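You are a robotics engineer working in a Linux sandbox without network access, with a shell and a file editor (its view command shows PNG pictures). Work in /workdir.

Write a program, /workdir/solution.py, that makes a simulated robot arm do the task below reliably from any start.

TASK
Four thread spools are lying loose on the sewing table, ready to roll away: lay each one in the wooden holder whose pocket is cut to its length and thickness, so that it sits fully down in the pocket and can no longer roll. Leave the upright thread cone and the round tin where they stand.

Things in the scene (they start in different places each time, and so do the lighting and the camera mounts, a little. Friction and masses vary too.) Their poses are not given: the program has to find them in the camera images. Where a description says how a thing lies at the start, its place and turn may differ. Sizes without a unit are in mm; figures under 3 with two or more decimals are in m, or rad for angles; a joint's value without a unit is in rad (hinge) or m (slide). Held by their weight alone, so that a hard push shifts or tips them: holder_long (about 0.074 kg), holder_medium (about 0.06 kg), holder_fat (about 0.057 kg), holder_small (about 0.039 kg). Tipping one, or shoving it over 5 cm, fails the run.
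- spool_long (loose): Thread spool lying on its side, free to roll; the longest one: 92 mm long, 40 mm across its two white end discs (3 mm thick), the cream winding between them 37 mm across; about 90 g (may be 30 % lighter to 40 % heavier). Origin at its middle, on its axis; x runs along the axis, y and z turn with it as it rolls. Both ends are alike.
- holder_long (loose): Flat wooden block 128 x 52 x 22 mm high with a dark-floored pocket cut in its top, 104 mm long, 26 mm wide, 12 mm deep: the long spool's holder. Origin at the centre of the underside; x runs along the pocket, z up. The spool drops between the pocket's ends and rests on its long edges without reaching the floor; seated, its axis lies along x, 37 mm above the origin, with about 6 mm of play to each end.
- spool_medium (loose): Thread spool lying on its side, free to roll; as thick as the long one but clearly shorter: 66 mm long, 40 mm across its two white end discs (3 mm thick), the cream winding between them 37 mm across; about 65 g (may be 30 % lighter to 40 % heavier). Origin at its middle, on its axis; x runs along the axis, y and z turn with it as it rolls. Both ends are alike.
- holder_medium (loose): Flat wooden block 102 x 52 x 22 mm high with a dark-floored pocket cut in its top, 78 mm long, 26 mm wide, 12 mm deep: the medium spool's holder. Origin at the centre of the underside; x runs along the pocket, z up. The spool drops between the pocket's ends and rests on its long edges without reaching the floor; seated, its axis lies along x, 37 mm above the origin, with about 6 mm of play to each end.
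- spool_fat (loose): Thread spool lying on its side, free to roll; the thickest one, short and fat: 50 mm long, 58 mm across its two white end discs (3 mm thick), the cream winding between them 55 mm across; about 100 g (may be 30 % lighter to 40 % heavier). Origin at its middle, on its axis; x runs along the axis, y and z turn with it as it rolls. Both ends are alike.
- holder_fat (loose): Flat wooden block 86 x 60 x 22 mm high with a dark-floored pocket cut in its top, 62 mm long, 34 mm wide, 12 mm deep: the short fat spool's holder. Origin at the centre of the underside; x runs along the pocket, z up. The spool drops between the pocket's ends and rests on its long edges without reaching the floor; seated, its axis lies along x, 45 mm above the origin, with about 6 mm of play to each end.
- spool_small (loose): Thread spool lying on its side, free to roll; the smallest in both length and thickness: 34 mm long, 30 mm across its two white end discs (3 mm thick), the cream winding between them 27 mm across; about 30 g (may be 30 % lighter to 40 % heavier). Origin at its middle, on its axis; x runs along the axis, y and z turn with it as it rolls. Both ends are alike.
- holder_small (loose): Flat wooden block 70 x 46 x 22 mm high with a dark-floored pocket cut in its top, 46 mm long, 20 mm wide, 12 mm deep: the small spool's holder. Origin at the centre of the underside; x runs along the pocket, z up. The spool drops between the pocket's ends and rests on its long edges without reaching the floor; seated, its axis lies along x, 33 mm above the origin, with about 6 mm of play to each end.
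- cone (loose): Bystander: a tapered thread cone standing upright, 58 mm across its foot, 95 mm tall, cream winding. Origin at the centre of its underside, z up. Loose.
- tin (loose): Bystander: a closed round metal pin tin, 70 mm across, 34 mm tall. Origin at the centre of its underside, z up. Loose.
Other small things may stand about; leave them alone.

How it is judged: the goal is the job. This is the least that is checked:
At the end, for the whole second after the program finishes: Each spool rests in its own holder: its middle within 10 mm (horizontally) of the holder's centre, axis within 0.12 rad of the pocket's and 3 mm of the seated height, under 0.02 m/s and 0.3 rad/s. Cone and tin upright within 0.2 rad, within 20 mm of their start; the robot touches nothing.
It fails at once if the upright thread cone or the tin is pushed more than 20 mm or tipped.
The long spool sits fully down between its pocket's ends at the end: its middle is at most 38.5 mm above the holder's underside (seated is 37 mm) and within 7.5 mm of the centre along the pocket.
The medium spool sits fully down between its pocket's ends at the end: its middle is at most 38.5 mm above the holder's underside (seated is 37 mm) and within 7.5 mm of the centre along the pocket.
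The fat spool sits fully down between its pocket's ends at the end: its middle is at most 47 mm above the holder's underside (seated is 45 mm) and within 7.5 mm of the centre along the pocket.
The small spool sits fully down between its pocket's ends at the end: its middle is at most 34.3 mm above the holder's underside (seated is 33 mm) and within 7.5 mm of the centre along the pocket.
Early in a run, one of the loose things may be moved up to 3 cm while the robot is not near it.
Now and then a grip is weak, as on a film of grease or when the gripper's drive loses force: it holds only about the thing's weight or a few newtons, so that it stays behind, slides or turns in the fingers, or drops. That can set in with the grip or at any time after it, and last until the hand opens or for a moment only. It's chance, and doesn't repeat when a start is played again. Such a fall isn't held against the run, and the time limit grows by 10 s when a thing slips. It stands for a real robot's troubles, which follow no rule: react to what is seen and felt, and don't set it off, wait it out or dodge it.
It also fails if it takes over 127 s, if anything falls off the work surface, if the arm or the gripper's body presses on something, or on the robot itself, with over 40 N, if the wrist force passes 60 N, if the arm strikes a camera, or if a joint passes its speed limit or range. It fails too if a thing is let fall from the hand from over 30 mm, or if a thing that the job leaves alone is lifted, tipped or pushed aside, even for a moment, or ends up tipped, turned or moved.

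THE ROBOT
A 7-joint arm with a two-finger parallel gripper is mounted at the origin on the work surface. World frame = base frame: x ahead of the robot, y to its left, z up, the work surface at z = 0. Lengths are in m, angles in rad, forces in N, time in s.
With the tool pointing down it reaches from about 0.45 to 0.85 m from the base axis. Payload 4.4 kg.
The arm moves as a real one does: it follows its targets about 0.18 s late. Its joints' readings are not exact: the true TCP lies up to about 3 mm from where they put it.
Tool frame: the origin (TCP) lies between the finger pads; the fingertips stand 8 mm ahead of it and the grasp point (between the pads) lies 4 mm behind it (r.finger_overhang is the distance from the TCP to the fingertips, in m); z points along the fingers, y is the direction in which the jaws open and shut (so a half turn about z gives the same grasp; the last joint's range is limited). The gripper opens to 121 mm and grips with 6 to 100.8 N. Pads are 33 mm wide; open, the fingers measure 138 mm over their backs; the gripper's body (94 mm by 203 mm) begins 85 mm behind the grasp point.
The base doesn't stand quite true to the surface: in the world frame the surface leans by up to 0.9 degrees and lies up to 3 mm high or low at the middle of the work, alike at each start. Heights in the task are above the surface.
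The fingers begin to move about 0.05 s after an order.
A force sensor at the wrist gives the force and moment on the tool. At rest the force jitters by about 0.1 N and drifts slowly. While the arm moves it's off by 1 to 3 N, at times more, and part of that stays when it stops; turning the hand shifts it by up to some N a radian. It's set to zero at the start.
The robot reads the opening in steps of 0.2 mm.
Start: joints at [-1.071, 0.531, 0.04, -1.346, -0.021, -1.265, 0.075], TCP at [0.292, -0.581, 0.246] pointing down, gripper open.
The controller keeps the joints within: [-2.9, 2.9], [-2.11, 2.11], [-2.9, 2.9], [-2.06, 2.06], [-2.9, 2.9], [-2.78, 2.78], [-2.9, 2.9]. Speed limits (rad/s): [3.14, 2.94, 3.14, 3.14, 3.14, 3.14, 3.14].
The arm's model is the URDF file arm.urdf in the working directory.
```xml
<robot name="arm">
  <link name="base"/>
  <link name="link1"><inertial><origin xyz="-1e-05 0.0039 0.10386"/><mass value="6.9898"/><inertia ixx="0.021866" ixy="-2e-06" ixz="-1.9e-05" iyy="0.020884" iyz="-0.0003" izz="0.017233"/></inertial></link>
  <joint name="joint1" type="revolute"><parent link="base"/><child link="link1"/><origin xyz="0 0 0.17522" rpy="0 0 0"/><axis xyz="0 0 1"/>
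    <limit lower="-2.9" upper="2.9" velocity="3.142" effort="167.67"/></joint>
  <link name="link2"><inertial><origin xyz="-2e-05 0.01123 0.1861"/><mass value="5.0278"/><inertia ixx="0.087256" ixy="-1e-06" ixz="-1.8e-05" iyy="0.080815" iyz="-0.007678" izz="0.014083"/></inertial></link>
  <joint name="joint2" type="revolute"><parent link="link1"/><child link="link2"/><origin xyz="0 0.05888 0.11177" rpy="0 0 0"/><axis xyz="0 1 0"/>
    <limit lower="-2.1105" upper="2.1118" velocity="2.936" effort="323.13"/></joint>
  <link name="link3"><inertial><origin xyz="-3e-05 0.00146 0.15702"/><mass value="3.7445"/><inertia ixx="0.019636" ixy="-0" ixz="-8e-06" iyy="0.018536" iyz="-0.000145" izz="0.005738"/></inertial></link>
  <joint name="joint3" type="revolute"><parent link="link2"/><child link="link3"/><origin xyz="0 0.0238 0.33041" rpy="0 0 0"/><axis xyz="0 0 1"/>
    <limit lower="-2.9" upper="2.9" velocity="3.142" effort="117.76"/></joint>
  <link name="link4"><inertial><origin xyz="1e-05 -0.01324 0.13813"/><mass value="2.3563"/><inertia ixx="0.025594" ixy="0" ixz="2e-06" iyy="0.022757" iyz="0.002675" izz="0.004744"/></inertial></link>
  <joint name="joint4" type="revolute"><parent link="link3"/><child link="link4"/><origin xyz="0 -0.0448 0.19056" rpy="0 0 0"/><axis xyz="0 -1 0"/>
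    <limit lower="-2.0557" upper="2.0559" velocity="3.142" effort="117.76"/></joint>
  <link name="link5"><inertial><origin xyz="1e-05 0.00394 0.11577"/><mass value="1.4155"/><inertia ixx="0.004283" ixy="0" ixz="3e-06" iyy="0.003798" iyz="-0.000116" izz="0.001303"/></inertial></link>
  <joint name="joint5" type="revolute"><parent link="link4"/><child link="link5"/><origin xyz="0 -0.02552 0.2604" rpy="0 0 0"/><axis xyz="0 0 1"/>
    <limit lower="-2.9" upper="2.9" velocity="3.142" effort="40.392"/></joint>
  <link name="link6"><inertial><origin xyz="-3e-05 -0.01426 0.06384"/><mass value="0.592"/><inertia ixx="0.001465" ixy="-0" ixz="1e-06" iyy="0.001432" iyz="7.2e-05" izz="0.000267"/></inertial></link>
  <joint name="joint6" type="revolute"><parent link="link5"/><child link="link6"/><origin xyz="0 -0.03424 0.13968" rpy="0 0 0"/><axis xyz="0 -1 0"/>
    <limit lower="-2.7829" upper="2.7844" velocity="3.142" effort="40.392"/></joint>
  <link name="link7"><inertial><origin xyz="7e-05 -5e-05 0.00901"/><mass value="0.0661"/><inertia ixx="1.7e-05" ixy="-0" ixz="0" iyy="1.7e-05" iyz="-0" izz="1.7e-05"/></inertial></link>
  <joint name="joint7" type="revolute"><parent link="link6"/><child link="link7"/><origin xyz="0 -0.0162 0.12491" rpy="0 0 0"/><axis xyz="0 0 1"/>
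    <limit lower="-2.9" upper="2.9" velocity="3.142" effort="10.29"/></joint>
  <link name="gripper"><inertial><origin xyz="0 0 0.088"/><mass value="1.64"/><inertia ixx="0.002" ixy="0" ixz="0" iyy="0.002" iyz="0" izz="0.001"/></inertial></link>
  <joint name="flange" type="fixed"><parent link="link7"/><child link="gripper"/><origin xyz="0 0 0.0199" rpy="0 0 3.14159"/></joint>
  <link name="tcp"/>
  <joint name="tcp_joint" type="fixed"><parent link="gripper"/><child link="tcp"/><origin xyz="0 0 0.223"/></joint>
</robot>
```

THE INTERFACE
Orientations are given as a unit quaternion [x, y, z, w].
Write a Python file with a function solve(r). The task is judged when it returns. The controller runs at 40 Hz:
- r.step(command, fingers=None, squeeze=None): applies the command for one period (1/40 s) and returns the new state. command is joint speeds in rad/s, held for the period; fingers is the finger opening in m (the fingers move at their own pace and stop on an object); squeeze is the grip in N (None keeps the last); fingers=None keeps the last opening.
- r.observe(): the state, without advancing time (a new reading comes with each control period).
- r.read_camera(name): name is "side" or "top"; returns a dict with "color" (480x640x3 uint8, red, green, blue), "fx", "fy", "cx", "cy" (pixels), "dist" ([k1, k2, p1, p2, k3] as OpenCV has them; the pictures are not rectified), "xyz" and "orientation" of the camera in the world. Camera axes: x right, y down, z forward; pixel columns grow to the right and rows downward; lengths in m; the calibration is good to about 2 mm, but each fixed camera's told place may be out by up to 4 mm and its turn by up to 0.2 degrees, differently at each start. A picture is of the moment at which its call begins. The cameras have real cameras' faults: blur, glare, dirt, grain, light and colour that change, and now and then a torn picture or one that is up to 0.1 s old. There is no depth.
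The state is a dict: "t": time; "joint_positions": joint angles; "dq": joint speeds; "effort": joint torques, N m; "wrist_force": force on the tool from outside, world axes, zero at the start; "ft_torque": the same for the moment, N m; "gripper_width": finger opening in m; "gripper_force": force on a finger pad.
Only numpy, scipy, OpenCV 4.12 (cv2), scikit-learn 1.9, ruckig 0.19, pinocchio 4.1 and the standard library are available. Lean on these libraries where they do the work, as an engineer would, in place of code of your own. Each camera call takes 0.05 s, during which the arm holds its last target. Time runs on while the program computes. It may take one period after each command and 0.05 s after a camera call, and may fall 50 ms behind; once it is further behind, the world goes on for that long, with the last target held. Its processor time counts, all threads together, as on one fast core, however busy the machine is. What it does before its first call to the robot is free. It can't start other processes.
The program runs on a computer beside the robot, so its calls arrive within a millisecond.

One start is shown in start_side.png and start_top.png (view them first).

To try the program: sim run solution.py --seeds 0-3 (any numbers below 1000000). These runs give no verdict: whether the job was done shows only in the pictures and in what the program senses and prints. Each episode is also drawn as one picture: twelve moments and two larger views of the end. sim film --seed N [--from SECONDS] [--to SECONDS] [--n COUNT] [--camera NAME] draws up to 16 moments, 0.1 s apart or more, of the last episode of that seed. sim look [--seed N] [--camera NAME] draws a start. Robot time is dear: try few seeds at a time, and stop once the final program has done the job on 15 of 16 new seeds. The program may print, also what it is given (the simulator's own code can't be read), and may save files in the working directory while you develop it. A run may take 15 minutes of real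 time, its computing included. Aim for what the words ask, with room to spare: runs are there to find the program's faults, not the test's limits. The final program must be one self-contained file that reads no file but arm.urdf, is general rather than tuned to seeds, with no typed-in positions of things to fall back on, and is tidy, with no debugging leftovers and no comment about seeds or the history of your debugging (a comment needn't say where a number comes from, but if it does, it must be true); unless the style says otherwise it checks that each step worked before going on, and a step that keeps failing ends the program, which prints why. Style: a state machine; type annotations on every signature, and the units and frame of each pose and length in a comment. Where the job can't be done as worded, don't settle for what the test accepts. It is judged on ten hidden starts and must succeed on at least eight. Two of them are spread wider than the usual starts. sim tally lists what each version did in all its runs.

View /workdir/start_side.png

View /workdir/start_top.png

```bash
cd /workdir; ls -la; sim --help; nproc; python -V
```

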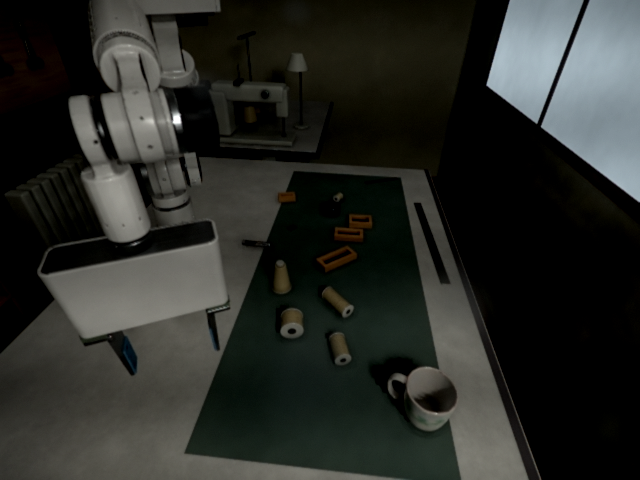

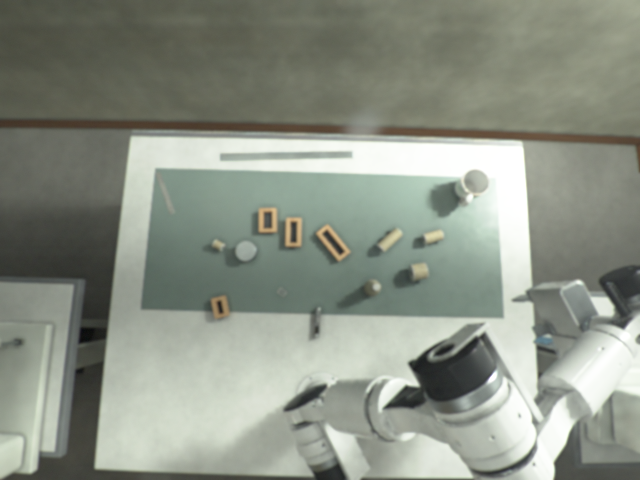

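```text
total 596
drwxr-xr-x  3 agent agent   4096 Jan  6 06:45 .
drwxr-xr-x 23 root  root    4096 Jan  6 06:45 ..
-rw-r--r--  1 agent agent   3484 Jan  1  1970 arm.urdf
drwxr-xr-x  2 agent agent   4096 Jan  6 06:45 pics
-rw-r--r--  1 agent agent 275970 Jan  1  1970 start_side.png
-rw-r--r--  1 agent agent 311350 Jan  1  1970 start_top.png
usage: sim [-h] {run,look,film,tally} ...

positional arguments:
  {run,look,film,tally}

options:
  -h, --help            show this help message and exit
4
Python 3.13.15
```

```bash
cd /workdir; sim run --help; sim look --help; sim film --help; ls pics; mkdir -p dev data
cat > dev/grab.py <<'E'
import numpy as np, pickle, time, os
def solve(r):
    s=r.observe(); print(s); print([a for a in dir(r) if not a.startswith('_')])
    d={'s':s,'top':[],'side':[]}
    for i in range(6):
        for c in ('top','side'):
            d[c].append(r.read_camera(c))
    for c in ('top','side'): print({k:v for k,v in d[c][0].items() if k!='color'})
    pickle.dump(d,open('/workdir/data/g%d.pkl'%time.time_ns(),'wb'))
E
time sim run dev/grab.py --seeds 0-3; ls data pics
```

```text
usage: sim run [-h] [--seeds SEEDS] [--film] program

positional arguments:
  program

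options:
  -h, --help     show this help message and exit
  --seeds SEEDS
  --film
usage: sim look [-h] [--seed SEED] [--camera CAMERA]

options:
  -h, --help       show this help message and exit
  --seed SEED
  --camera CAMERA
usage: sim film [-h] [--seed SEED] [--from START] [--to STOP] [--n N]
                [--camera CAMERA]

options:
  -h, --help       show this help message and exit
  --seed SEED
  --from START
  --to STOP
  --n N
  --camera CAMERA
seed 0: ran (1.9 s)
  peaks (forces smoothed over 0.04 s; joint_speed as a share of its limit): {'wrist_N': 0.03, 'joint_speed': 0.0}
  printed:
    {'t': 0.0, 'joint_positions': array([-1.07070132,  0.53120872,  0.04037303, -1.34582906, -0.02126942,
           -1.26500842,  0.07540549]), 'dq': array([-2.51284283e-03, -1.11679130e-03, -2.26591310e-03, -8.15156133e-05,
            1.28559212e-03,  4.84830779e-03,  5.30775358e-04]), 'effort': array([-6.80794113e-02, -4.99945307e+01, -2.17497843e+00,  1.81169257e+01,
           -1.04737026e+00, -4.86064010e-02,  2.34817832e-02]), 'wrist_force': array([0., 0., 0.]), 'ft_torque': array([-0.00218391, -0.00141264, -0.00328495]), 'gripper_force': 0.0, 'gripper_width': 0.12121799999999999}
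    ['MotionError', 'finger_overhang', 'observe', 'read_camera', 'step']
    {'fx': 334.0, 'fy': 334.0, 'cx': 323.2142857142857, 'cy': 246.92857142857142, 'dist': array([-0.0299,  0.    ,  0.    ,  0.    ,  0.    ]), 'xyz': array([0.3207602 , 0.00188412, 1.176523  ]), 'orientation': array([-0.7029437 ,  0.70671232, -0.05930149,  0.05395544])}
    {'fx': 346.98, 'fy': 346.98, 'cx': 322.05333333333334, 'cy': 235.42, 'dist': array([0., 0., 0., 0., 0.]), 'xyz': array([ 0.56400308, -0.93226953,  0.70799093]), 'orientation': array([ 0.88744826,  0.03531071, -0.01039291, -0.45943522])}
seed 1: ran (1.9 s)
  peaks (forces smoothed over 0.04 s; joint_speed as a share of its limit): {'wrist_N': 0.03, 'joint_speed': 0.0}
  printed:
    {'t': 0.0, 'joint_positions': array([-1.07069787,  0.53121189,  0.04036821, -1.34583249, -0.02126844,
           -1.26499929,  0.07539866]), 'dq': array([-0.00212679, -0.00013635,  0.00277094,  0.00220238,  0.00161699,
            0.00284437,  0.00128713]), 'effort': array([-6.46413196e-02, -4.99689480e+01, -2.16267991e+00,  1.81473790e+01,
           -1.02458155e+00, -3.87808644e-02,  2.30812274e-02]), 'wrist_force': array([0., 0., 0.]), 'ft_torque': array([ 0.00324162, -0.00741669,  0.0021943 ]), 'gripper_force': 0.0, 'gripper_width': 0.12121799999999999}
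    ['MotionError', 'finger_overhang', 'observe', 'read_camera', 'step']
    {'fx': 334.0, 'fy': 334.0, 'cx': 323.2142857142857, 'cy': 246.92857142857142, 'dist': array([-0.0299,  0.    ,  0.    ,  0.    ,  0.    ]), 'xyz': array([0.30560999, 0.01181824, 1.19904075]), 'orientation': array([-0.69757379,  0.71152539, -0.06107685,  0.05824122])}
    {'fx': 346.98, 'fy': 346.98, 'cx': 322.05333333333334, 'cy': 235.42, 'dist': array([0., 0., 0., 0., 0.]), 'xyz': array([ 0.56344027, -0.91765976,  0.72209098]), 'orientation': array([ 0.89074776,  0.01939055, -0.0196013 , -0.4536609 ])}
seed 2: ran (1.9 s)
  peaks (forces smoothed over 0.04 s; joint_speed as a share of its limit): {'wrist_N': 0.03, 'joint_speed': 0.0}
  printed:
    {'t': 0.0, 'joint_positions': array([-1.07069322,  0.53121201,  0.04037043, -1.34582938, -0.0212722 ,
           -1.26499652,  0.07540096]), 'dq': array([ 0.00177291,  0.000917  ,  0.00150264, -0.00200618,  0.00129108,
            0.00149731,  0.00047105]), 'effort': array([-6.85409324e-02, -4.99924300e+01, -2.20091523e+00,  1.81166467e+01,
           -1.04036162e+00, -4.68701418e-02, -4.18991635e-03]), 'wrist_force': array([0., 0., 0.]), 'ft_torque': array([ 0.00081639,  0.00425917, -0.0023197 ]), 'gripper_force': 0.0, 'gripper_width': 0.12121799999999999}
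    ['MotionError', 'finger_overhang', 'observe', 'read_camera', 'step']
    {'fx': 334.0, 'fy': 334.0, 'cx': 323.2142857142857, 'cy': 246.92857142857142, 'dist': array([-0.0299,  0.    ,  0.    ,  0.    ,  0.    ]), 'xyz': array([0.31527018, 0.02974577, 1.20207358]), 'orientation': array([ 0.71073818, -0.69853636,  0.06884736, -0.04645678])}
    {'fx': 346.98, 'fy': 346.98, 'cx': 322.05333333333334, 'cy': 235.42, 'dist': array([0., 0., 0., 0., 0.]), 'xyz': array([ 0.55904892, -0.91485026,  0.74345707]), 'orientation': array([ 0.89658474,  0.0313477 , -0.00650531, -0.4417135 ])}
seed 3: ran (1.9 s)
  peaks (forces smoothed over 0.04 s; joint_speed as a share of its limit): {'wrist_N': 0.03, 'joint_speed': 0.0}
  printed:
    {'t': 0.0, 'joint_positions': array([-1.07069657,  0.53121138,  0.04036698, -1.34582977, -0.02126379,
           -1.26500111,  0.07540205]), 'dq': array([ 3.94851783e-04,  1.43803777e-03, -6.00476772e-04, -1.39150025e-03,
            1.20377812e-05, -7.65901174e-04,  1.26773662e-04]), 'effort': array([-4.25678567e-02, -4.99815053e+01, -2.18755880e+00,  1.80932832e+01,
           -1.04102672e+00, -3.20213196e-02,  2.84204395e-02]), 'wrist_force': array([0., 0., 0.]), 'ft_torque': array([-0.00215744, -0.00299923, -0.00458635]), 'gripper_force': 0.0, 'gripper_width': 0.12121799999999999}
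    ['MotionError', 'finger_overhang', 'observe', 'read_camera', 'step']
    {'fx': 334.0, 'fy': 334.0, 'cx': 323.2142857142857, 'cy': 246.92857142857142, 'dist': array([-0.0299,  0.    ,  0.    ,  0.    ,  0.    ]), 'xyz': array([0.32852527, 0.01283028, 1.20356227]), 'orientation': array([ 0.71358407, -0.69735904,  0.0457191 , -0.04896838])}
    {'fx': 346.98, 'fy': 346.98, 'cx': 322.05333333333334, 'cy': 235.42, 'dist': array([0., 0., 0., 0., 0.]), 'xyz': array([ 0.54359604, -0.91033427,  0.70752351]), 'orientation': array([ 0.88908789,  0.03279566, -0.00963802, -0.45645841])}
4 run
data:
g1799217967069056653.pkl
g1799217967097532160.pkl
g1799217967533639096.pkl
g1799217968043351610.pkl

pics:

real	0m9.011s
user	0m0.027s
sys	0m0.000s
```

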